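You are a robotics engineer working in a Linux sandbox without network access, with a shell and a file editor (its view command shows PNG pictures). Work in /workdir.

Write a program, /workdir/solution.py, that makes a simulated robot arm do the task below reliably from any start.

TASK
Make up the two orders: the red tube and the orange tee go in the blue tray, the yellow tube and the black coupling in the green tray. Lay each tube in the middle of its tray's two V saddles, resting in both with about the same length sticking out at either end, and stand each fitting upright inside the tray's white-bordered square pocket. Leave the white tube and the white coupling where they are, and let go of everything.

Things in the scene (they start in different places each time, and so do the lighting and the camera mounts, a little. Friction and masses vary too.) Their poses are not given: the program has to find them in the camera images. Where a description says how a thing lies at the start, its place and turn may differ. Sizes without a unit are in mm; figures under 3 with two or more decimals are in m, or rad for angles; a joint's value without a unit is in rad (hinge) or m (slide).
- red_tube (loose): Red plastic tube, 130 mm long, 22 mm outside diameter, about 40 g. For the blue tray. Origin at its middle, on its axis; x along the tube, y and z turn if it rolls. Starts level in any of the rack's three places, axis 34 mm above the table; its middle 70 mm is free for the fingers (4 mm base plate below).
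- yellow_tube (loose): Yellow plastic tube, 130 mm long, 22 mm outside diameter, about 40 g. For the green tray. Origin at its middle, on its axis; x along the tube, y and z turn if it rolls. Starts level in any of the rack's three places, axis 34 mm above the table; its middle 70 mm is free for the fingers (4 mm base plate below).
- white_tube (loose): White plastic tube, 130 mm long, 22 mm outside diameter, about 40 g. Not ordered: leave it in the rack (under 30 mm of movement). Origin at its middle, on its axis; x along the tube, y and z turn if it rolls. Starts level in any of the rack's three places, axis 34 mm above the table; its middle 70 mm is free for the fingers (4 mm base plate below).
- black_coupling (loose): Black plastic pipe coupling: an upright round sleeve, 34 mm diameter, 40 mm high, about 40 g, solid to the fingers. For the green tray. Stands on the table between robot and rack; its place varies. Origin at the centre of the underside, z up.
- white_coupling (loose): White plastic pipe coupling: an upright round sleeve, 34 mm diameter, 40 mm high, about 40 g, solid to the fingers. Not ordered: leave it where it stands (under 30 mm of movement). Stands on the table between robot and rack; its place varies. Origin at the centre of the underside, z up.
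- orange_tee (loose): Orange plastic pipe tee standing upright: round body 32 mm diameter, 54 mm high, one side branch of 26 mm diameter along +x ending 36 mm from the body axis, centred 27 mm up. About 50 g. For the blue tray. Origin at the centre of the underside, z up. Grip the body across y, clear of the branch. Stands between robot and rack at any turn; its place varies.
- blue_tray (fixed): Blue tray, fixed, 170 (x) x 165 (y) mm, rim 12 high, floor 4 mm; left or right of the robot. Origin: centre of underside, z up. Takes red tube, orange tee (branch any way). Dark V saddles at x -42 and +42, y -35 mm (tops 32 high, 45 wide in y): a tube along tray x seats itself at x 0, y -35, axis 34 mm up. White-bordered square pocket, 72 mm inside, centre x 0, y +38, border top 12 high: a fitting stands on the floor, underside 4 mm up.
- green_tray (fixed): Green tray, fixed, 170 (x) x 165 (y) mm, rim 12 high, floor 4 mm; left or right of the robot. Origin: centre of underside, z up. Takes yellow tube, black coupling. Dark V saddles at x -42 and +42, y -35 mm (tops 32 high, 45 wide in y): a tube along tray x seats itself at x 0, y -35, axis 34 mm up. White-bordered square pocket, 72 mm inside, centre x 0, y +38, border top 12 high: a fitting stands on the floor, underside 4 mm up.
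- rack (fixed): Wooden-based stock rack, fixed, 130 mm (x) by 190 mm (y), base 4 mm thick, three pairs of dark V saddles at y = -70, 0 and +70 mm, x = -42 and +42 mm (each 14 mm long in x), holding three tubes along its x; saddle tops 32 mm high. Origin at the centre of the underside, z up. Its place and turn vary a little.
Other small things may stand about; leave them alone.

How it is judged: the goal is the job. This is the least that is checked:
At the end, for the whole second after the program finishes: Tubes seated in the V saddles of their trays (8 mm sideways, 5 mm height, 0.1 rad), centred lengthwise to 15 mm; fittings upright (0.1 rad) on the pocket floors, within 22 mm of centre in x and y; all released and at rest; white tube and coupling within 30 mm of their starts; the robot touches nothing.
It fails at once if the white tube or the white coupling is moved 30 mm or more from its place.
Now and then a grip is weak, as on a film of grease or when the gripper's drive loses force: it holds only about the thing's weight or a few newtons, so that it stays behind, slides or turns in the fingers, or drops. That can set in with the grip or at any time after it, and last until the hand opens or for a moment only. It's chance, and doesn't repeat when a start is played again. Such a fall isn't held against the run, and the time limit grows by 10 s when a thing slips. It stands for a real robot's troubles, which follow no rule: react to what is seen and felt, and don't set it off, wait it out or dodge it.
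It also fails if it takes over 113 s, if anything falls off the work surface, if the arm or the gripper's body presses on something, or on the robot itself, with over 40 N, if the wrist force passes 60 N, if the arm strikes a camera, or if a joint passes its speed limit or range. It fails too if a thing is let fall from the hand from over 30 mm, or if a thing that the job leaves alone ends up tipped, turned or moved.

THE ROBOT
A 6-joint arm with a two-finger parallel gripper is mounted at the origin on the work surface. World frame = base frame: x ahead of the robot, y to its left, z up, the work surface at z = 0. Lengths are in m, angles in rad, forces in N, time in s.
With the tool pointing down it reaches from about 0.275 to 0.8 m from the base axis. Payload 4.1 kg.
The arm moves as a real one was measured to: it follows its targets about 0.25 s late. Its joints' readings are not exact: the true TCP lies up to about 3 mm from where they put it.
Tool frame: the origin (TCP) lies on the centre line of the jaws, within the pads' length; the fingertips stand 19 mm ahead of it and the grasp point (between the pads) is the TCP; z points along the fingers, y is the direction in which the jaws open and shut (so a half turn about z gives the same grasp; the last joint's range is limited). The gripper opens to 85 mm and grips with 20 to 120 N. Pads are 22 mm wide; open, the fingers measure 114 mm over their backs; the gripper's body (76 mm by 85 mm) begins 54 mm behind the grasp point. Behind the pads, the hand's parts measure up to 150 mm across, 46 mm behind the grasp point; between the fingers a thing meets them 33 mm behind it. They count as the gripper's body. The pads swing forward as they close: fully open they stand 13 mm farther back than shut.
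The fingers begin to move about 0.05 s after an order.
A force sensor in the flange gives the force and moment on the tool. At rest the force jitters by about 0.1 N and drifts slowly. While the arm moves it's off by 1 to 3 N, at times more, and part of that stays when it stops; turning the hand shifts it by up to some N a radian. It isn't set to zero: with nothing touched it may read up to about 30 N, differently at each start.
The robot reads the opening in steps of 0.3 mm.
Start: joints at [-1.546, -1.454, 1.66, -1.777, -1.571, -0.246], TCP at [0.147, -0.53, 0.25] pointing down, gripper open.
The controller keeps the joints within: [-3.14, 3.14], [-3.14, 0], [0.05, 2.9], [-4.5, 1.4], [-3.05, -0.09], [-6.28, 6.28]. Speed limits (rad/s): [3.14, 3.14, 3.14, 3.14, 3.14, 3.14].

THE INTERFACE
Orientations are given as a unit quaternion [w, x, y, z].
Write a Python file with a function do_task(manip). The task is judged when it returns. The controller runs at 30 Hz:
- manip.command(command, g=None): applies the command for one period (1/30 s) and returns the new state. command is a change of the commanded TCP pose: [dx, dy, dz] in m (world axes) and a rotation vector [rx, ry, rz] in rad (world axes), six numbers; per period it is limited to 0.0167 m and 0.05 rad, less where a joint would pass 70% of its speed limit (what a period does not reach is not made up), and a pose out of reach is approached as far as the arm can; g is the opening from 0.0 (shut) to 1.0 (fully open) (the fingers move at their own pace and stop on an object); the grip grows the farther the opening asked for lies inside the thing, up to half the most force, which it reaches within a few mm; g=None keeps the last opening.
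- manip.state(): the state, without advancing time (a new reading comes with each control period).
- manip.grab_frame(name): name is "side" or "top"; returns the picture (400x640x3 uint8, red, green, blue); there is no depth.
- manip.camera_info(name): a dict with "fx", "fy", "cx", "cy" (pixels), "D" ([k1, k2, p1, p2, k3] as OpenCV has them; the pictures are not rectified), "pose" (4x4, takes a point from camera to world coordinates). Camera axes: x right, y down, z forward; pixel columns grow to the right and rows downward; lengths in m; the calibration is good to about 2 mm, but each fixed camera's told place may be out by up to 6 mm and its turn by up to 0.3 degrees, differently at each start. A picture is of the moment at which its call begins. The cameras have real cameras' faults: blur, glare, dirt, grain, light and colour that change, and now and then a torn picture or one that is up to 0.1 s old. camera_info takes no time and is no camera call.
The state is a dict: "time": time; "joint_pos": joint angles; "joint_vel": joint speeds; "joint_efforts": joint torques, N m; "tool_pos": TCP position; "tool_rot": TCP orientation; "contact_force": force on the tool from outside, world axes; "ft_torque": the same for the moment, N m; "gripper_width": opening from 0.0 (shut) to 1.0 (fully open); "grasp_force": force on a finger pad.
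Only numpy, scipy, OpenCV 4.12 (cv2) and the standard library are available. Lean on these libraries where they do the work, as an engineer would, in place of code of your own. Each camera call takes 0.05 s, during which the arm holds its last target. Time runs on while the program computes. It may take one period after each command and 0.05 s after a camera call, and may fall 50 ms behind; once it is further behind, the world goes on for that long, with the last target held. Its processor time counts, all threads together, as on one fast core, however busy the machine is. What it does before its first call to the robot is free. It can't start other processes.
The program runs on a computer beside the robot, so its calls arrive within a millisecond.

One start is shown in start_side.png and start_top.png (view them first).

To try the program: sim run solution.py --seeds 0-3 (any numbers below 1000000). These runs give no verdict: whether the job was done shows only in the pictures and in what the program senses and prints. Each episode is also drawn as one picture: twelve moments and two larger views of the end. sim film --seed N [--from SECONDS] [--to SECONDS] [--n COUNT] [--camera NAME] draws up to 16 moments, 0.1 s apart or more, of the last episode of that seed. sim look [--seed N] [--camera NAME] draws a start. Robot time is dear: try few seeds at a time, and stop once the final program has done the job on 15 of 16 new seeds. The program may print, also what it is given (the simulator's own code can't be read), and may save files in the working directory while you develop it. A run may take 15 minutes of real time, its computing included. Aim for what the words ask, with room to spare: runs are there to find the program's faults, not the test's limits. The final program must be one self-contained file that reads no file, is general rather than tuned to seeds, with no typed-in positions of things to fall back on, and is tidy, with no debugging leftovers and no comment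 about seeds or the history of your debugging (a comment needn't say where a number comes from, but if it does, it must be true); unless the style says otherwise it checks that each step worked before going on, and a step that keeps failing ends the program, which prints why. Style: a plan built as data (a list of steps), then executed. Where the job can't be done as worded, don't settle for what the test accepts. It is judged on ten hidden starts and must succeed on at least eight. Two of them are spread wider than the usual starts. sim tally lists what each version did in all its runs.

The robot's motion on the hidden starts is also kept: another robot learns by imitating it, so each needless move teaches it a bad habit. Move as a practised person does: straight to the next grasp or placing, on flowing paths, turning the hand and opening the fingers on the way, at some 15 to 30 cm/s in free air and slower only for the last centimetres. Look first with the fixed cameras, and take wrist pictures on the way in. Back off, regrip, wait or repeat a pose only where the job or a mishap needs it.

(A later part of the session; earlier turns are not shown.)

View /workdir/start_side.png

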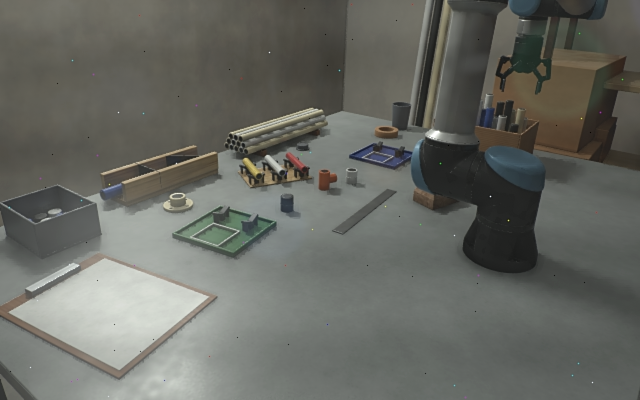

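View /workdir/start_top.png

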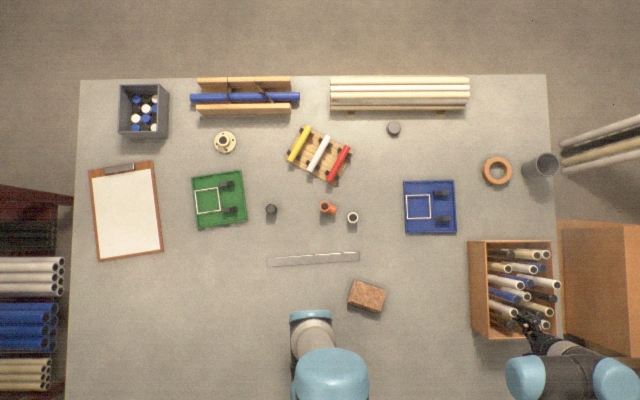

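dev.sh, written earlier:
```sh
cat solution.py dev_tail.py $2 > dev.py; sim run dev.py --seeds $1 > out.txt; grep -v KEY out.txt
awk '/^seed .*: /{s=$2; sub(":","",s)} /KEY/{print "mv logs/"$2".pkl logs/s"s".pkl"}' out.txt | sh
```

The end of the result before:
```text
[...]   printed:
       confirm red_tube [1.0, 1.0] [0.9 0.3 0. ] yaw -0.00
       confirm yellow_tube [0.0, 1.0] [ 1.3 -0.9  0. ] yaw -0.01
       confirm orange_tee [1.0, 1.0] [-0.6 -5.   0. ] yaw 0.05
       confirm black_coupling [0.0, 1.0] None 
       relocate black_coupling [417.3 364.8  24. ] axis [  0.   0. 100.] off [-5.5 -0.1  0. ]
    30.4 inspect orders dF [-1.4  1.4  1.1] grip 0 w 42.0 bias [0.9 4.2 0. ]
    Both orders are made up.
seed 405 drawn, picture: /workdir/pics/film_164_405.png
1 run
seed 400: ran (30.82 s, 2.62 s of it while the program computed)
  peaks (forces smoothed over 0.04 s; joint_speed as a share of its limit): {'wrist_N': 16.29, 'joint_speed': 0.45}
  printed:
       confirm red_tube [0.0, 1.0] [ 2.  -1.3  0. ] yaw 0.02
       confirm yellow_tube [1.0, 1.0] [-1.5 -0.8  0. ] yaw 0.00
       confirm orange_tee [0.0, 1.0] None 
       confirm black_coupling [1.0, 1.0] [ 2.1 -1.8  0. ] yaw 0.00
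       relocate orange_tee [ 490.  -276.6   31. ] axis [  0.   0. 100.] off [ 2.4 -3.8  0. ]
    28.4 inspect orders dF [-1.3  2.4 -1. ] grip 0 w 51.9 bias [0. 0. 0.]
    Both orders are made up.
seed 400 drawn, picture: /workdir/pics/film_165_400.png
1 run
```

```bash
cd /workdir && cat > cf.py <<'EOF'
import rl,glob,pickle,numpy as np,cv2
V=rl.V;P=[];N=[]
def m(v,t,sc):
    s=V.fit([v],t,sc.values(),V.SLIDE if t.kind=='coupling' else V.PLANAR)
    return round(cv2.mean(v.likeness(t.colour),V.silhouette(v,[s]))[0],2),round(float(V.Patch(v,[s],sc.values()).explained(s)),2),round(float(np.linalg.norm(s.pos-t.pos)*1e3))
for f in sorted(glob.glob('logs/*.pkl')):
    log,fr,info,scs=pickle.load(open(f,'rb'));ks=[b//6 for a,b,c in scs if a.startswith('inspect') and b+6<=len(fr)]
    if not ks:continue
    at=rl.load(f);vs,sc=at(ks[-1])
    for n in V.ORDERS:
        for c,v in zip('TS',vs):
            t=sc[n]
            if V.exposure(v,t)>.7:P.append((m(v,t,sc),f[5:-4],c,n))
            # the same model where nothing stands
            tr=sc[V.ORDERS[n]];g=V.replace(t,pos=t.pos+tr.rot.apply([.058,0,0]) if t.kind!='tube' else sc['rack'].to_world([0,[y for y in V.RACK_PLACES if abs(sc['rack'].to_local(sc['white_tube'].pos)[1]-y)>.03][0],.034]))
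            if V.exposure(v,g)>.7:N.append((m(v,g,sc),f[5:-4],c,n))
print(len(P),len(N))
print('low colour');[print(x) for x in sorted(P)[:10]]
print('low shape');[print(x) for x in sorted(P,key=lambda x:x[0][1])[:6]]
print('absent, high colour');[print(x) for x in sorted(N)[-8:]]
print('absent, high shape');[print(x) for x in sorted(N,key=lambda x:x[0][1])[-8:]]
EOF
python3 cf.py
```

```text
121 134
low colour
((0.12, 0.24, 16), 's2', 'T', 'orange_tee')
((0.17, 0.57, 5), 's405', 'S', 'black_coupling')
((0.22, 0.64, 4), 'e56', 'T', 'orange_tee')
((0.22, 0.64, 4), 's56', 'T', 'orange_tee')
((0.25, 0.67, 2), 'e6', 'T', 'black_coupling')
((0.25, 0.67, 2), 's6', 'T', 'black_coupling')
((0.25, 0.73, 2), 's400', 'T', 'black_coupling')
((0.27, 0.42, 1), 'e56', 'T', 'black_coupling')
((0.27, 0.42, 1), 's56', 'T', 'black_coupling')
((0.27, 0.73, 2), 's28', 'T', 'black_coupling')
low shape
((0.12, 0.24, 16), 's2', 'T', 'orange_tee')
((0.41, 0.25, 2), 's400', 'S', 'orange_tee')
((0.91, 0.36, 1), 's200', 'S', 'yellow_tube')
((0.52, 0.37, 18), 's2', 'S', 'orange_tee')
((0.27, 0.42, 1), 'e56', 'T', 'black_coupling')
((0.27, 0.42, 1), 's56', 'T', 'black_coupling')
absent, high colour
((0.15, 0.0, 18), 's200', 'S', 'orange_tee')
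((0.16, 0.0, 13), 's400', 'S', 'black_coupling')
((0.18, 0.0, 19), 's1', 'S', 'black_coupling')
((0.2, 0.0, 6), 's100', 'S', 'orange_tee')
((0.28, 0.0, 9), 's100', 'T', 'yellow_tube')
((0.41, 0.0, 2), 's1', 'T', 'yellow_tube')
((0.41, 0.0, 10), 'e56', 'T', 'yellow_tube')
((0.41, 0.0, 10), 's56', 'T', 'yellow_tube')
absent, high shape
((0.03, 0.02, 9), 'e7', 'T', 'orange_tee')
((0.03, 0.02, 9), 's7', 'T', 'orange_tee')
((0.0, 0.05, 22), 'e56', 'S', 'red_tube')
((0.0, 0.05, 22), 's56', 'S', 'red_tube')
((0.0, 0.06, 19), 's1', 'S', 'yellow_tube')
((0.0, 0.07, 21), 'e56', 'S', 'yellow_tube')
((0.0, 0.07, 21), 's56', 'S', 'yellow_tube')
((0.0, 0.18, 12), 's28', 'S', 'red_tube')
```

```bash
cd /workdir && python3 - <<'EOF'
import rl,glob,pickle,numpy as np,cv2
V=rl.V
def m(v,t,sc):
    s=V.fit([v],t,sc.values(),V.SLIDE if t.kind=='coupling' else V.PLANAR)
    return round(cv2.mean(v.likeness(t.colour),V.silhouette(v,[s]))[0],2),round(float(V.Patch(v,[s],sc.values()).explained(s)),2)
for f in sorted(glob.glob('logs/*.pkl')):
    log,fr,info,scs=pickle.load(open(f,'rb'))
    jobs=sorted({(b//6,a.split()[1]) for a,b,c in scs if a.startswith('recover') and a.split()[1] in('orange_tee','black_coupling') and b+6<=len(fr)})
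    if not jobs:continue
    at=rl.load(f)
    for k,n in jobs:
        vs,sc=at(k)
        try:t=V.relocate(vs,sc[n],sc.values())
        except V.StepFailed:continue
        if not V.standing(t):
            u=V.replace(t,pos=np.r_[t.pos[:2],V.HEIGHT[t.kind]/2+.003],rot=V.turn(t.yaw));print(f,k,n,round(t.axis[2],2),[m(v,u,sc) for v in vs])
EOF
```

```text
logs/d4.pkl 5 orange_tee 0.85 [(0.66, 0.58), (0.85, 0.26)]
logs/d6.pkl 1 black_coupling 0.05 [(0.42, 0.65), (0.54, 0.46)]
logs/d6.pkl 6 orange_tee 0.4 [(0.87, 0.69), (0.42, 0.0)]
logs/d6.pkl 8 orange_tee 0.41 [(0.89, 0.69), (0.43, 0.01)]
logs/d6.pkl 9 orange_tee 0.41 [(0.86, 0.7), (0.42, 0.0)]
logs/e10.pkl 1 orange_tee 0.12 [(0.98, 0.52), (0.64, 0.21)]
logs/e10.pkl 3 black_coupling 0.02 [(0.51, 0.66), (0.42, 0.58)]
logs/e6.pkl 1 black_coupling -0.14 [(0.38, 0.48), (0.44, 0.16)]
logs/e9.pkl 1 orange_tee 0.0 [(0.52, 0.39), (0.52, 0.35)]
logs/s10.pkl 1 orange_tee 0.12 [(0.98, 0.52), (0.64, 0.21)]
logs/s10.pkl 3 black_coupling 0.02 [(0.51, 0.66), (0.42, 0.58)]
logs/s4.pkl 5 orange_tee 0.85 [(0.66, 0.58), (0.85, 0.26)]
logs/s6.pkl 1 black_coupling -0.14 [(0.38, 0.48), (0.44, 0.16)]
logs/s9.pkl 1 orange_tee 0.0 [(0.52, 0.39), (0.52, 0.35)]
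```

```bash
cd /workdir && python3 - <<'EOF'
from ed import rep
rep('colour > 0.25 and shape > 0.35','colour > 0.1 and shape > 0.2')
EOF
awk 'length>120{print FNR}' solution.py; grep -n -i "seed\|debug\|open(\|pickle\|TODO" solution.py; md5sum solution.py; sim run solution.py --seeds 500-503 | grep -v drawn; python3 ends.py 500 501 502 503
```

View /workdir/z.png

```text
3c1ae05c0aee133c930e18af3d969d04  solution.py
seed 500: ran (36.94 s, 2.04 s of it while the program computed)
  peaks (forces smoothed over 0.04 s; joint_speed as a share of its limit): {'wrist_N': 19.02, 'joint_speed': 0.48}
  printed:
    place black_coupling: it slipped out of the fingers
    Both orders are made up.
seed 501: ran (66.75 s, 3.78 s of it while the program computed)
  peaks (forces smoothed over 0.04 s; joint_speed as a share of its limit): {'wrist_N': 13.96, 'joint_speed': 0.35}
  printed:
    inspect orders: out of place: yellow_tube
    place yellow_tube: it was not felt to touch down
    place yellow_tube: it was not felt to touch down
    place yellow_tube: it was not felt to touch down
    place yellow_tube: it was not felt to touch down
    Stopped: place yellow_tube keeps failing: it was not felt to touch down
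seed 502: ran (28.11 s, 1.31 s of it while the program computed)
  peaks (forces smoothed over 0.04 s; joint_speed as a share of its limit): {'wrist_N': 18.1, 'joint_speed': 0.43}
  printed:
    Both orders are made up.
seed 503: ran (28.84 s, 1.44 s of it while the program computed)
  peaks (forces smoothed over 0.04 s; joint_speed as a share of its limit): {'wrist_N': 17.0, 'joint_speed': 0.48}
  printed:
    Both orders are made up.
4 run
```

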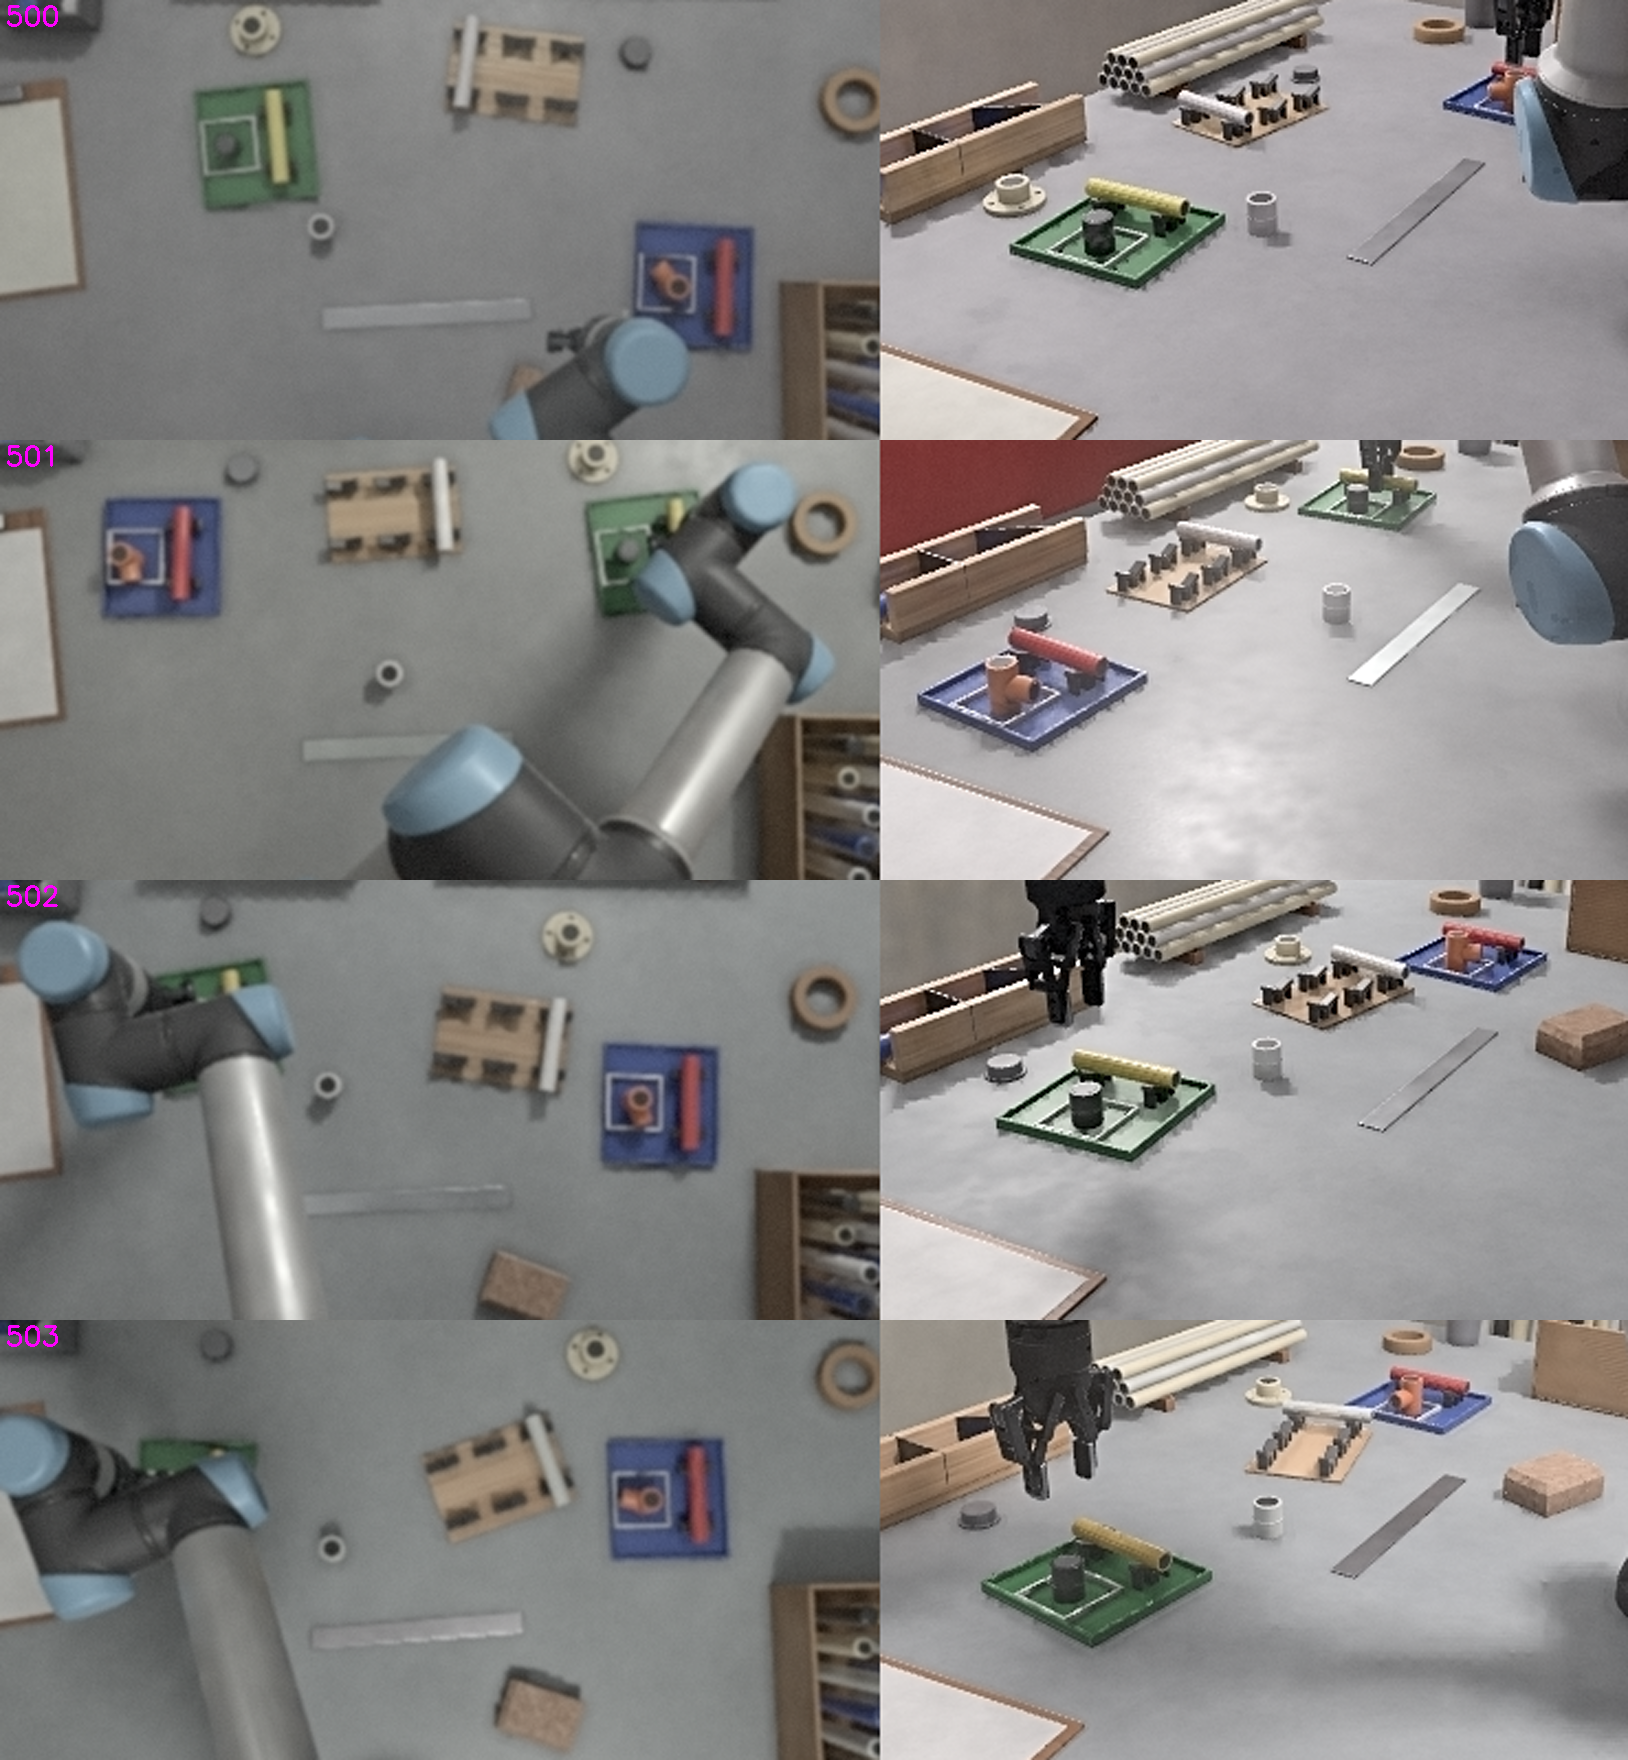

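```bash
cd /workdir && cat > hook6.py <<'EOF'
MAX_FAILURES=1
EOF
sh dev.sh 501-501 hook6.py; python3 rl.py s501:2:yel s501:3:yel
```

View /workdir/z.png

```text
seed 501: ran (33.32 s, 2.45 s of it while the program computed)
  peaks (forces smoothed over 0.04 s; joint_speed as a share of its limit): {'wrist_N': 13.73, 'joint_speed': 0.35}
  printed:
    5.1 pick orange_tee dF [-1.8 -0.6  3. ] grip 59 w 30.6 bias [0. 0. 0.]
    9.2 place orange_tee dF [-6.7 -3.4 14.3] grip 16 w 31.5 dz -0.2 gmin 15
    12.5 pick yellow_tube dF [-1.1 -8.9  5.7] grip 4 w 24.5 bias [ 0.2 -2.   0. ]
    16.0 place yellow_tube dF [-3.9 -0.3 10.6] grip 16 w 21.3 dz 3.1 gmin 2
    19.3 pick red_tube dF [ -1.5 -10.2   9.7] grip 13 w 21.3 bias [ 0.2 -2.   0. ]
    22.1 place red_tube dF [-0.6 -1.   3.9] grip 16 w 21.3 dz 3.2 gmin 2
    24.2 pick black_coupling dF [-4.9 -1.7  8.7] grip 60 w 32.2 bias [ 0.2 -2.   0. ]
    27.9 place black_coupling dF [-6.5  5.6 14.9] grip 17 w 33.4 dz -0.2 gmin 24
       confirm red_tube [1.0, 1.0] [-0.2 -1.   0. ] yaw -0.00
       confirm yellow_tube [0.0, 1.0] [-8.5 12.8  0. ] yaw 0.05
       confirm orange_tee [1.0, 1.0] [-8.2  1.8  0. ] yaw 0.02
       confirm black_coupling [0.0, 1.0] [ 4.5 -2.4  0. ] yaw 0.00
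       relocate yellow_tube [ 620.8 -381.9   27. ] axis [99.  14.1 -1.2] off [ 2.6 -4.2 -7. ]
       relocate yellow_tube [ 620.7 -381.9   27. ] axis [99.  14.1 -1.1] off [ 2.5 -4.2 -7. ]
    30.9 inspect orders dF [-2.7  1.5 -1.1] grip 0 w 54.1 bias [ 0.2 -2.   0. ]
    inspect orders: out of place: yellow_tube
    Stopped: inspect orders keeps failing: out of place: yellow_tube
seed 501 drawn, picture: /workdir/pics/film_170_501.png
1 run
s501:2:yel [ 620.8 -381.9   27. ] [99.  14.1 -1.2] [99.  14.1 -1.2] 0.21s
s501:3:yel [ 620.7 -381.9   27. ] [99.  14.1 -1.1] [99.  14.1 -1.1] 0.24s
```

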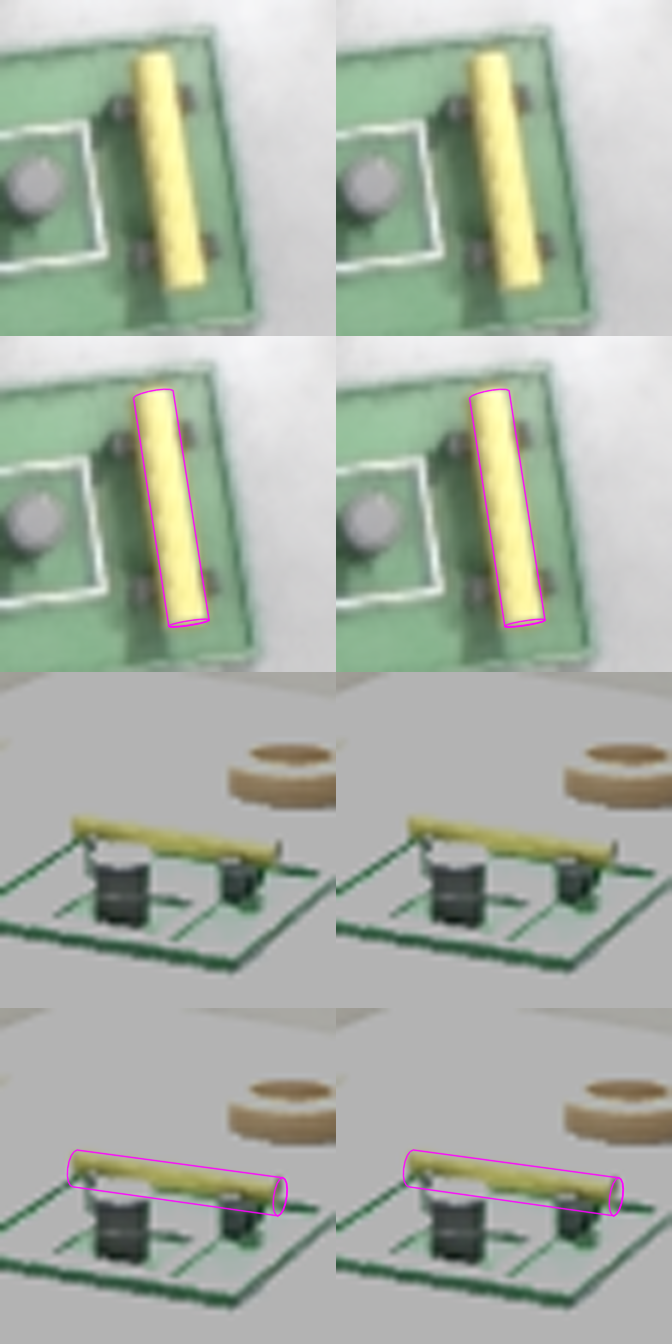

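```bash
cd /workdir && python3 - <<'EOF'
from ed import rep
rep('''    return fit(views, fit(views, likeliest(views, poses, scene), scene, LEVEL), scene, FREE)
''','''    tube = fit(views, fit(views, likeliest(views, poses, scene), scene, LEVEL), scene, FREE)
    # Glare can falsify the height, but a tube that lies along a pair of saddles can only be seated in them.
    seated = replace(raised(tube, views[0].camera, SEAT[2] - tube.pos[2]), rot=turn(tube.yaw))
    for holder in scene:
        for y in {"tray": [SEAT[1]], "rack": RACK_PLACES}.get(holder.kind, []):
            off = np.r_[holder.to_local(seated.pos)[:2] - (0, y), tube.pos[2] - SEAT[2]]
            if (np.abs(off) < (0.022, 0.008, 0.012)).all() and abs(tube.axis @ holder.rot.apply(X)) > np.cos(0.1):
                return fit(views[:1], seated, scene, PLANAR)
    return tube
''')
EOF
python3 rl.py s501:2:yel s501:3:yel; python3 pl.py 501 11.9 13.1; python3 pl.py 501 19.0 19.8
```

```text
s501:2:yel [ 619.2 -379.9   34. ] [98.9 14.5  0. ] [98.9 14.5  0. ] 0.23s
s501:3:yel [ 619.2 -379.9   34. ] [98.9 14.5  0. ] [98.9 14.5  0. ] 0.23s
11.91 pick yell [655.5  99.4  37.2] v2 c0 [0.0 0.0 0.0] g33.0 w35.0 f0.0
11.94 pick yell [655.5  99.4  37.2] v2 c0 [-0.0 -0.1  0.1] g31.5 w33.4 f0.0
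11.97 pick yell [655.5  99.4  37.1] v1 c0 [ 0.0 -0.2 -0.0] g30.0 w32.2 f0.0
12.01 pick yell [655.5  99.4  37.1] v1 c0 [ 0.2 -0.2  0.1] g28.5 w30.6 f0.0
12.04 pick yell [655.5  99.4  37.1] v1 c0 [ 0.2  0.2 -0.1] g27.0 w29.0 f0.0
12.07 pick yell [655.5  99.4  37.0] v1 c0 [ 0.3  0.2 -0.1] g25.5 w27.7 f0.0
12.11 pick yell [655.5  99.2  37.1] v5 c0 [-0.3 -6.3  3.9] g24.0 w26.1 f3.0
12.14 pick yell [655.6  98.9  37.2] v12 c62 [-0.7 -8.7  5.6] g26.1 w24.5 f4.0
12.18 pick yell [655.7  98.8  37.3] v4 c0 [ 0.4 -1.2  0.5] g26.1 w25.5 f0.0
12.21 pick yell [655.6  99.0  37.2] v9 c0 [ 0.5 -0.6 -0.1] g26.1 w26.1 f0.1
12.24 pick yell [655.6  98.9  37.1] v4 c0 [-0.2 -0.7  0.4] g26.1 w26.1 f0.0
12.28 pick yell [655.5  98.7  37.0] v7 c0 [-0.0 -0.6  0.7] g26.1 w26.1 f0.0
12.31 pick yell [655.6  98.5  37.0] v7 c0 [ 0.3 -0.7  0.7] g26.1 w26.1 f0.0
12.34 pick yell [655.6  98.3  37.0] v6 c0 [0.6 0.0 0.3] g24.6 w26.1 f0.0
12.38 pick yell [655.6  98.1  37.0] v6 c0 [ 0.3 -0.0 -0.1] g23.1 w25.2 f0.0
12.41 pick yell [655.6  97.9  37.0] v6 c0 [ 0.3 -3.9  2.4] g22.0 w23.6 f2.1
12.44 pick yell [655.7  97.5  37.1] v12 c0 [-0.3 -5.9  3.6] g10.0 w22.3 f2.4
12.47 pick yell [655.8  97.2  37.2] v9 c0 [-2.4 -4.0  8.1] g10.0 w21.0 f27.0
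12.51 pick yell [655.9  97.2  37.4] v6 c0 [-1.2 -2.8  5.1] g10.0 w20.1 f58.4
12.54 place yel [655.9  97.2  37.4] v0 c10 [-1.3 -2.8  5.0] g10.0 w20.1 f58.4
12.57 place yel [655.9  97.2  37.4] v0 c15 [-1.4 -2.7  4.8] g10.0 w20.1 f58.4
12.61 place yel [655.9  97.2  37.4] v0 c44 [-0.9 -2.3  4.1] g10.0 w20.1 f58.4
12.64 place yel [655.9  97.1  37.5] v1 c74 [ 0.1 -2.1  2.7] g10.0 w20.1 f58.5
12.68 place yel [655.8  97.1  37.6] v3 c108 [ 0.6 -1.1  0.5] g10.0 w20.1 f58.4
12.71 place yel [655.7  97.2  37.8] v9 c147 [ 0.2 -0.5 -0.1] g10.0 w20.1 f58.4
12.74 place yel [655.6  97.3  38.4] v19 c181 [ 0.2 -0.6 -0.9] g10.0 w21.0 f24.0
12.78 place yel [655.5  97.3  39.6] v36 c204 [-0.0 -0.6 -1.3] g10.0 w21.7 f7.8
12.81 place yel [655.5  97.3  41.5] v55 c211 [-0.6  0.0 -1.7] g10.0 w21.7 f2.5
12.84 place yel [655.5  97.3  44.0] v77 c190 [-1.0 -0.6 -2.0] g10.0 w20.7 f33.3
12.88 place yel [655.5  97.3  47.3] v99 c149 [-0.0 -0.2 -2.6] g10.0 w19.7 f58.6
12.91 place yel [655.6  97.3  51.3] v119 c120 [ 0.4 -1.0 -1.4] g10.0 w19.7 f58.6
12.94 place yel [655.7  97.2  55.7] v133 c130 [-0.4 -0.6 -1.6] g10.0 w19.7 f58.6
12.97 place yel [655.8  97.0  60.4] v140 c161 [-1.0 -0.5  0.0] g10.0 w19.7 f58.6
13.01 place yel [655.8  96.5  65.0] v140 c196 [-0.2 -0.3 -0.5] g10.0 w19.7 f58.6
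13.04 place yel [655.8  95.6  69.4] v136 c231 [-0.2  0.6 -0.9] g10.0 w19.7 f58.6
13.07 place yel [655.7  94.1  73.7] v135 c265 [ 0.6  1.3 -0.8] g10.0 w19.7 f58.6
19.01 pick red_ [665.6  28.7  37.1] v1 c0 [0.0 0.0 0.0] g30.0 w32.2 f0.0
19.04 pick red_ [665.6  28.7  37.1] v1 c0 [-0.0 -0.1  0.2] g28.5 w30.6 f0.0
19.07 pick red_ [665.6  28.7  37.1] v1 c0 [-0.1  0.1  0.2] g27.0 w29.0 f0.0
19.11 pick red_ [665.6  28.7  37.1] v0 c0 [-0.0  0.1  0.1] g25.5 w27.7 f0.0
19.14 pick red_ [665.6  28.7  37.0] v0 c0 [-0.0  0.1  0.1] g24.0 w26.1 f0.0
19.18 pick red_ [665.6  28.7  37.0] v0 c0 [-0.0 -0.7  0.4] g22.5 w24.5 f0.9
19.21 pick red_ [665.7  28.4  37.1] v9 c0 [-0.4 -6.6  3.1] g10.0 w23.3 f3.0
19.24 pick red_ [665.8  28.1  37.3] v11 c0 [ -1.7 -10.2   8.7] g10.0 w21.3 f13.3
19.27 pick red_ [665.9  28.1  37.6] v9 c0 [-1.2 -4.0  5.5] g10.0 w20.1 f58.4
19.31 place red [665.9  28.1  37.6] v1 c10 [-1.4 -4.3  5.1] g10.0 w20.1 f58.4
19.34 place red [665.9  28.1  37.6] v0 c15 [-1.3 -4.2  4.8] g10.0 w20.1 f58.4
19.38 place red [665.9  28.1  37.6] v0 c44 [-1.0 -4.1  4.3] g10.0 w20.1 f58.4
19.41 place red [665.9  28.1  37.7] v1 c74 [-0.2 -4.1  2.6] g10.0 w20.1 f58.4
19.44 place red [665.9  28.1  37.7] v3 c108 [ 1.0 -2.9  0.5] g10.0 w20.1 f58.4
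19.48 place red [665.8  28.3  38.0] v10 c147 [-0.1  0.2 -2.0] g10.0 w20.1 f58.3
19.51 place red [665.6  28.5  38.5] v18 c181 [-0.1  0.2 -2.2] g10.0 w20.7 f30.5
19.54 place red [665.5  28.6  39.7] v34 c205 [-0.5  0.2 -2.5] g10.0 w21.3 f9.9
19.57 place red [665.5  28.7  41.5] v54 c211 [-1.3 -0.2 -3.0] g10.0 w21.7 f3.3
19.61 place red [665.4  28.7  44.0] v76 c191 [-0.7  0.1 -2.6] g10.0 w21.7 f2.4
19.64 place red [665.5  28.7  47.3] v99 c150 [ 0.0  0.6 -1.9] g10.0 w19.7 f59.0
19.68 place red [665.5  28.7  51.3] v119 c121 [-0.3 -0.4 -1.7] g10.0 w19.7 f58.6
19.71 place red [665.6  28.7  55.7] v133 c131 [-0.5 -0.2 -1.6] g10.0 w19.7 f58.6
19.74 place red [665.7  28.9  60.4] v140 c163 [-0.1  0.3 -1.6] g10.0 w19.7 f58.6
19.77 place red [665.7  29.4  65.0] v140 c198 [-0.1 -0.6 -0.6] g10.0 w19.7 f58.6
```

```bash
cd /workdir && awk 'length>120{print FNR}' solution.py; md5sum solution.py; sim run solution.py --seeds 600-603 | grep -v drawn; python3 ends.py 600 601 602 603
```

View /workdir/z.png

```text
8616fe9f5e579600589693b90ddec2fb  solution.py
seed 600: ran (30.04 s, 1.44 s of it while the program computed)
  peaks (forces smoothed over 0.04 s; joint_speed as a share of its limit): {'wrist_N': 18.01, 'joint_speed': 0.36}
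  printed:
    Both orders are made up.
seed 601: ran (28.17 s, 1.24 s of it while the program computed)
  peaks (forces smoothed over 0.04 s; joint_speed as a share of its limit): {'wrist_N': 23.12, 'joint_speed': 0.42}
  printed:
    Both orders are made up.
seed 602: ran (27.22 s, 1.39 s of it while the program computed)
  peaks (forces smoothed over 0.04 s; joint_speed as a share of its limit): {'wrist_N': 17.02, 'joint_speed': 0.5}
  printed:
    Both orders are made up.
seed 603: ran (28.55 s, 1.35 s of it while the program computed)
  peaks (forces smoothed over 0.04 s; joint_speed as a share of its limit): {'wrist_N': 18.35, 'joint_speed': 0.32}
  printed:
    Both orders are made up.
4 run
```

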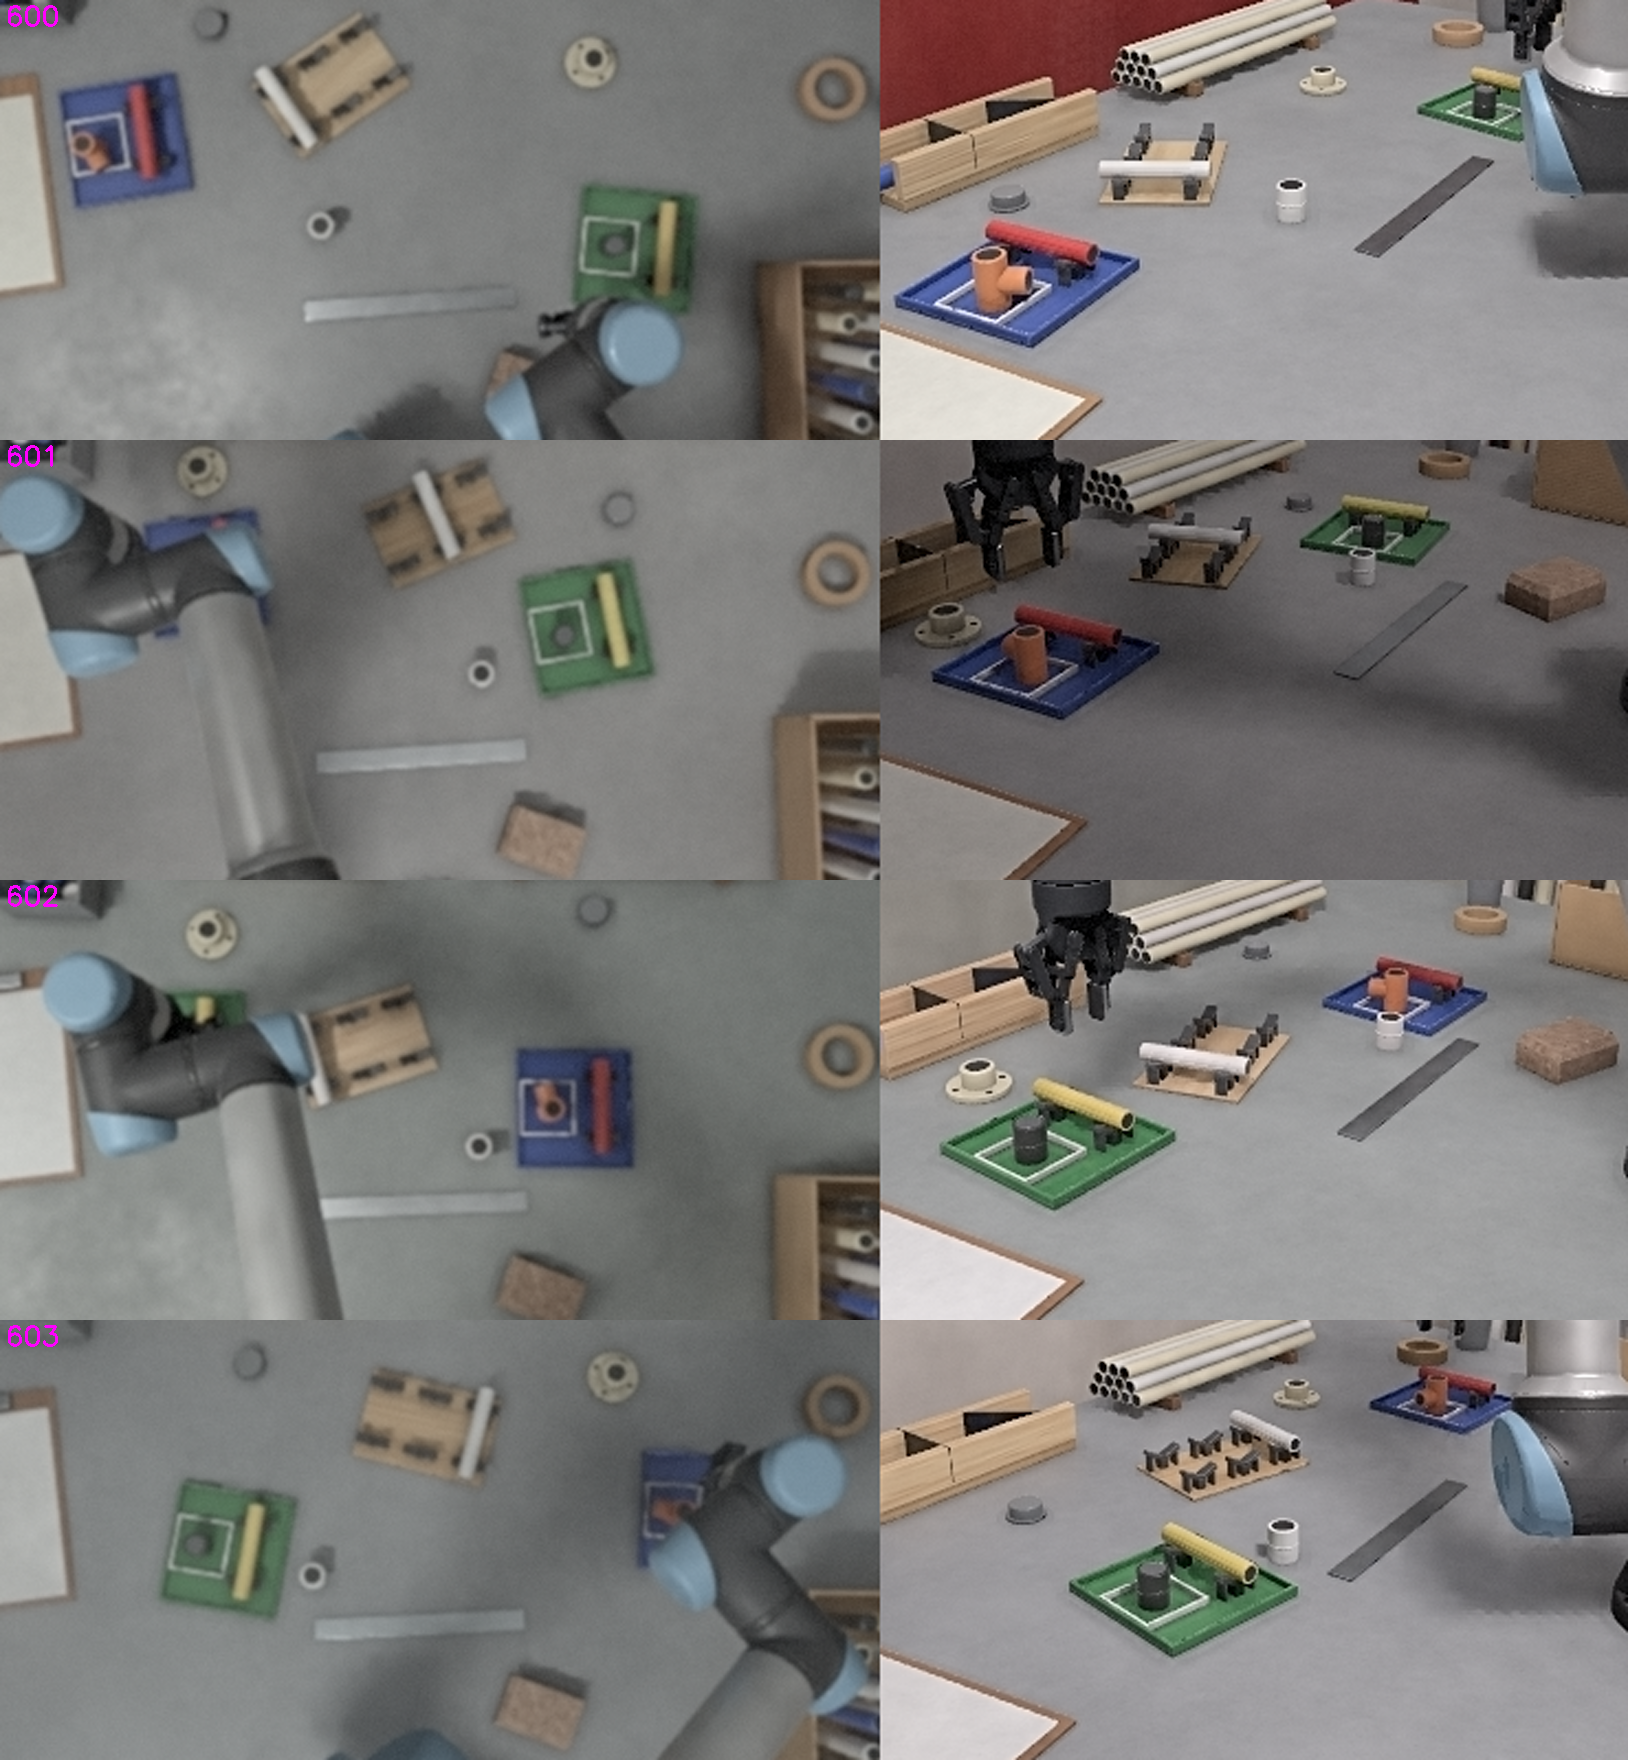

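```bash
cd /workdir && sim run solution.py --seeds 604-607 | grep -v drawn; python3 ends.py 604 605 606 607
```

View /workdir/z.png

```text
seed 604: ran (28.35 s, 1.32 s of it while the program computed)
  peaks (forces smoothed over 0.04 s; joint_speed as a share of its limit): {'wrist_N': 17.9, 'joint_speed': 0.28}
  printed:
    Both orders are made up.
seed 605: ran (29.74 s, 1.34 s of it while the program computed)
  peaks (forces smoothed over 0.04 s; joint_speed as a share of its limit): {'wrist_N': 17.61, 'joint_speed': 0.31}
  printed:
    Both orders are made up.
seed 606: ran (29.12 s, 1.25 s of it while the program computed)
  peaks (forces smoothed over 0.04 s; joint_speed as a share of its limit): {'wrist_N': 21.38, 'joint_speed': 0.29}
  printed:
    Both orders are made up.
seed 607: ran (30.35 s, 1.28 s of it while the program computed)
  peaks (forces smoothed over 0.04 s; joint_speed as a share of its limit): {'wrist_N': 16.57, 'joint_speed': 0.29}
  printed:
    Both orders are made up.
4 run
```

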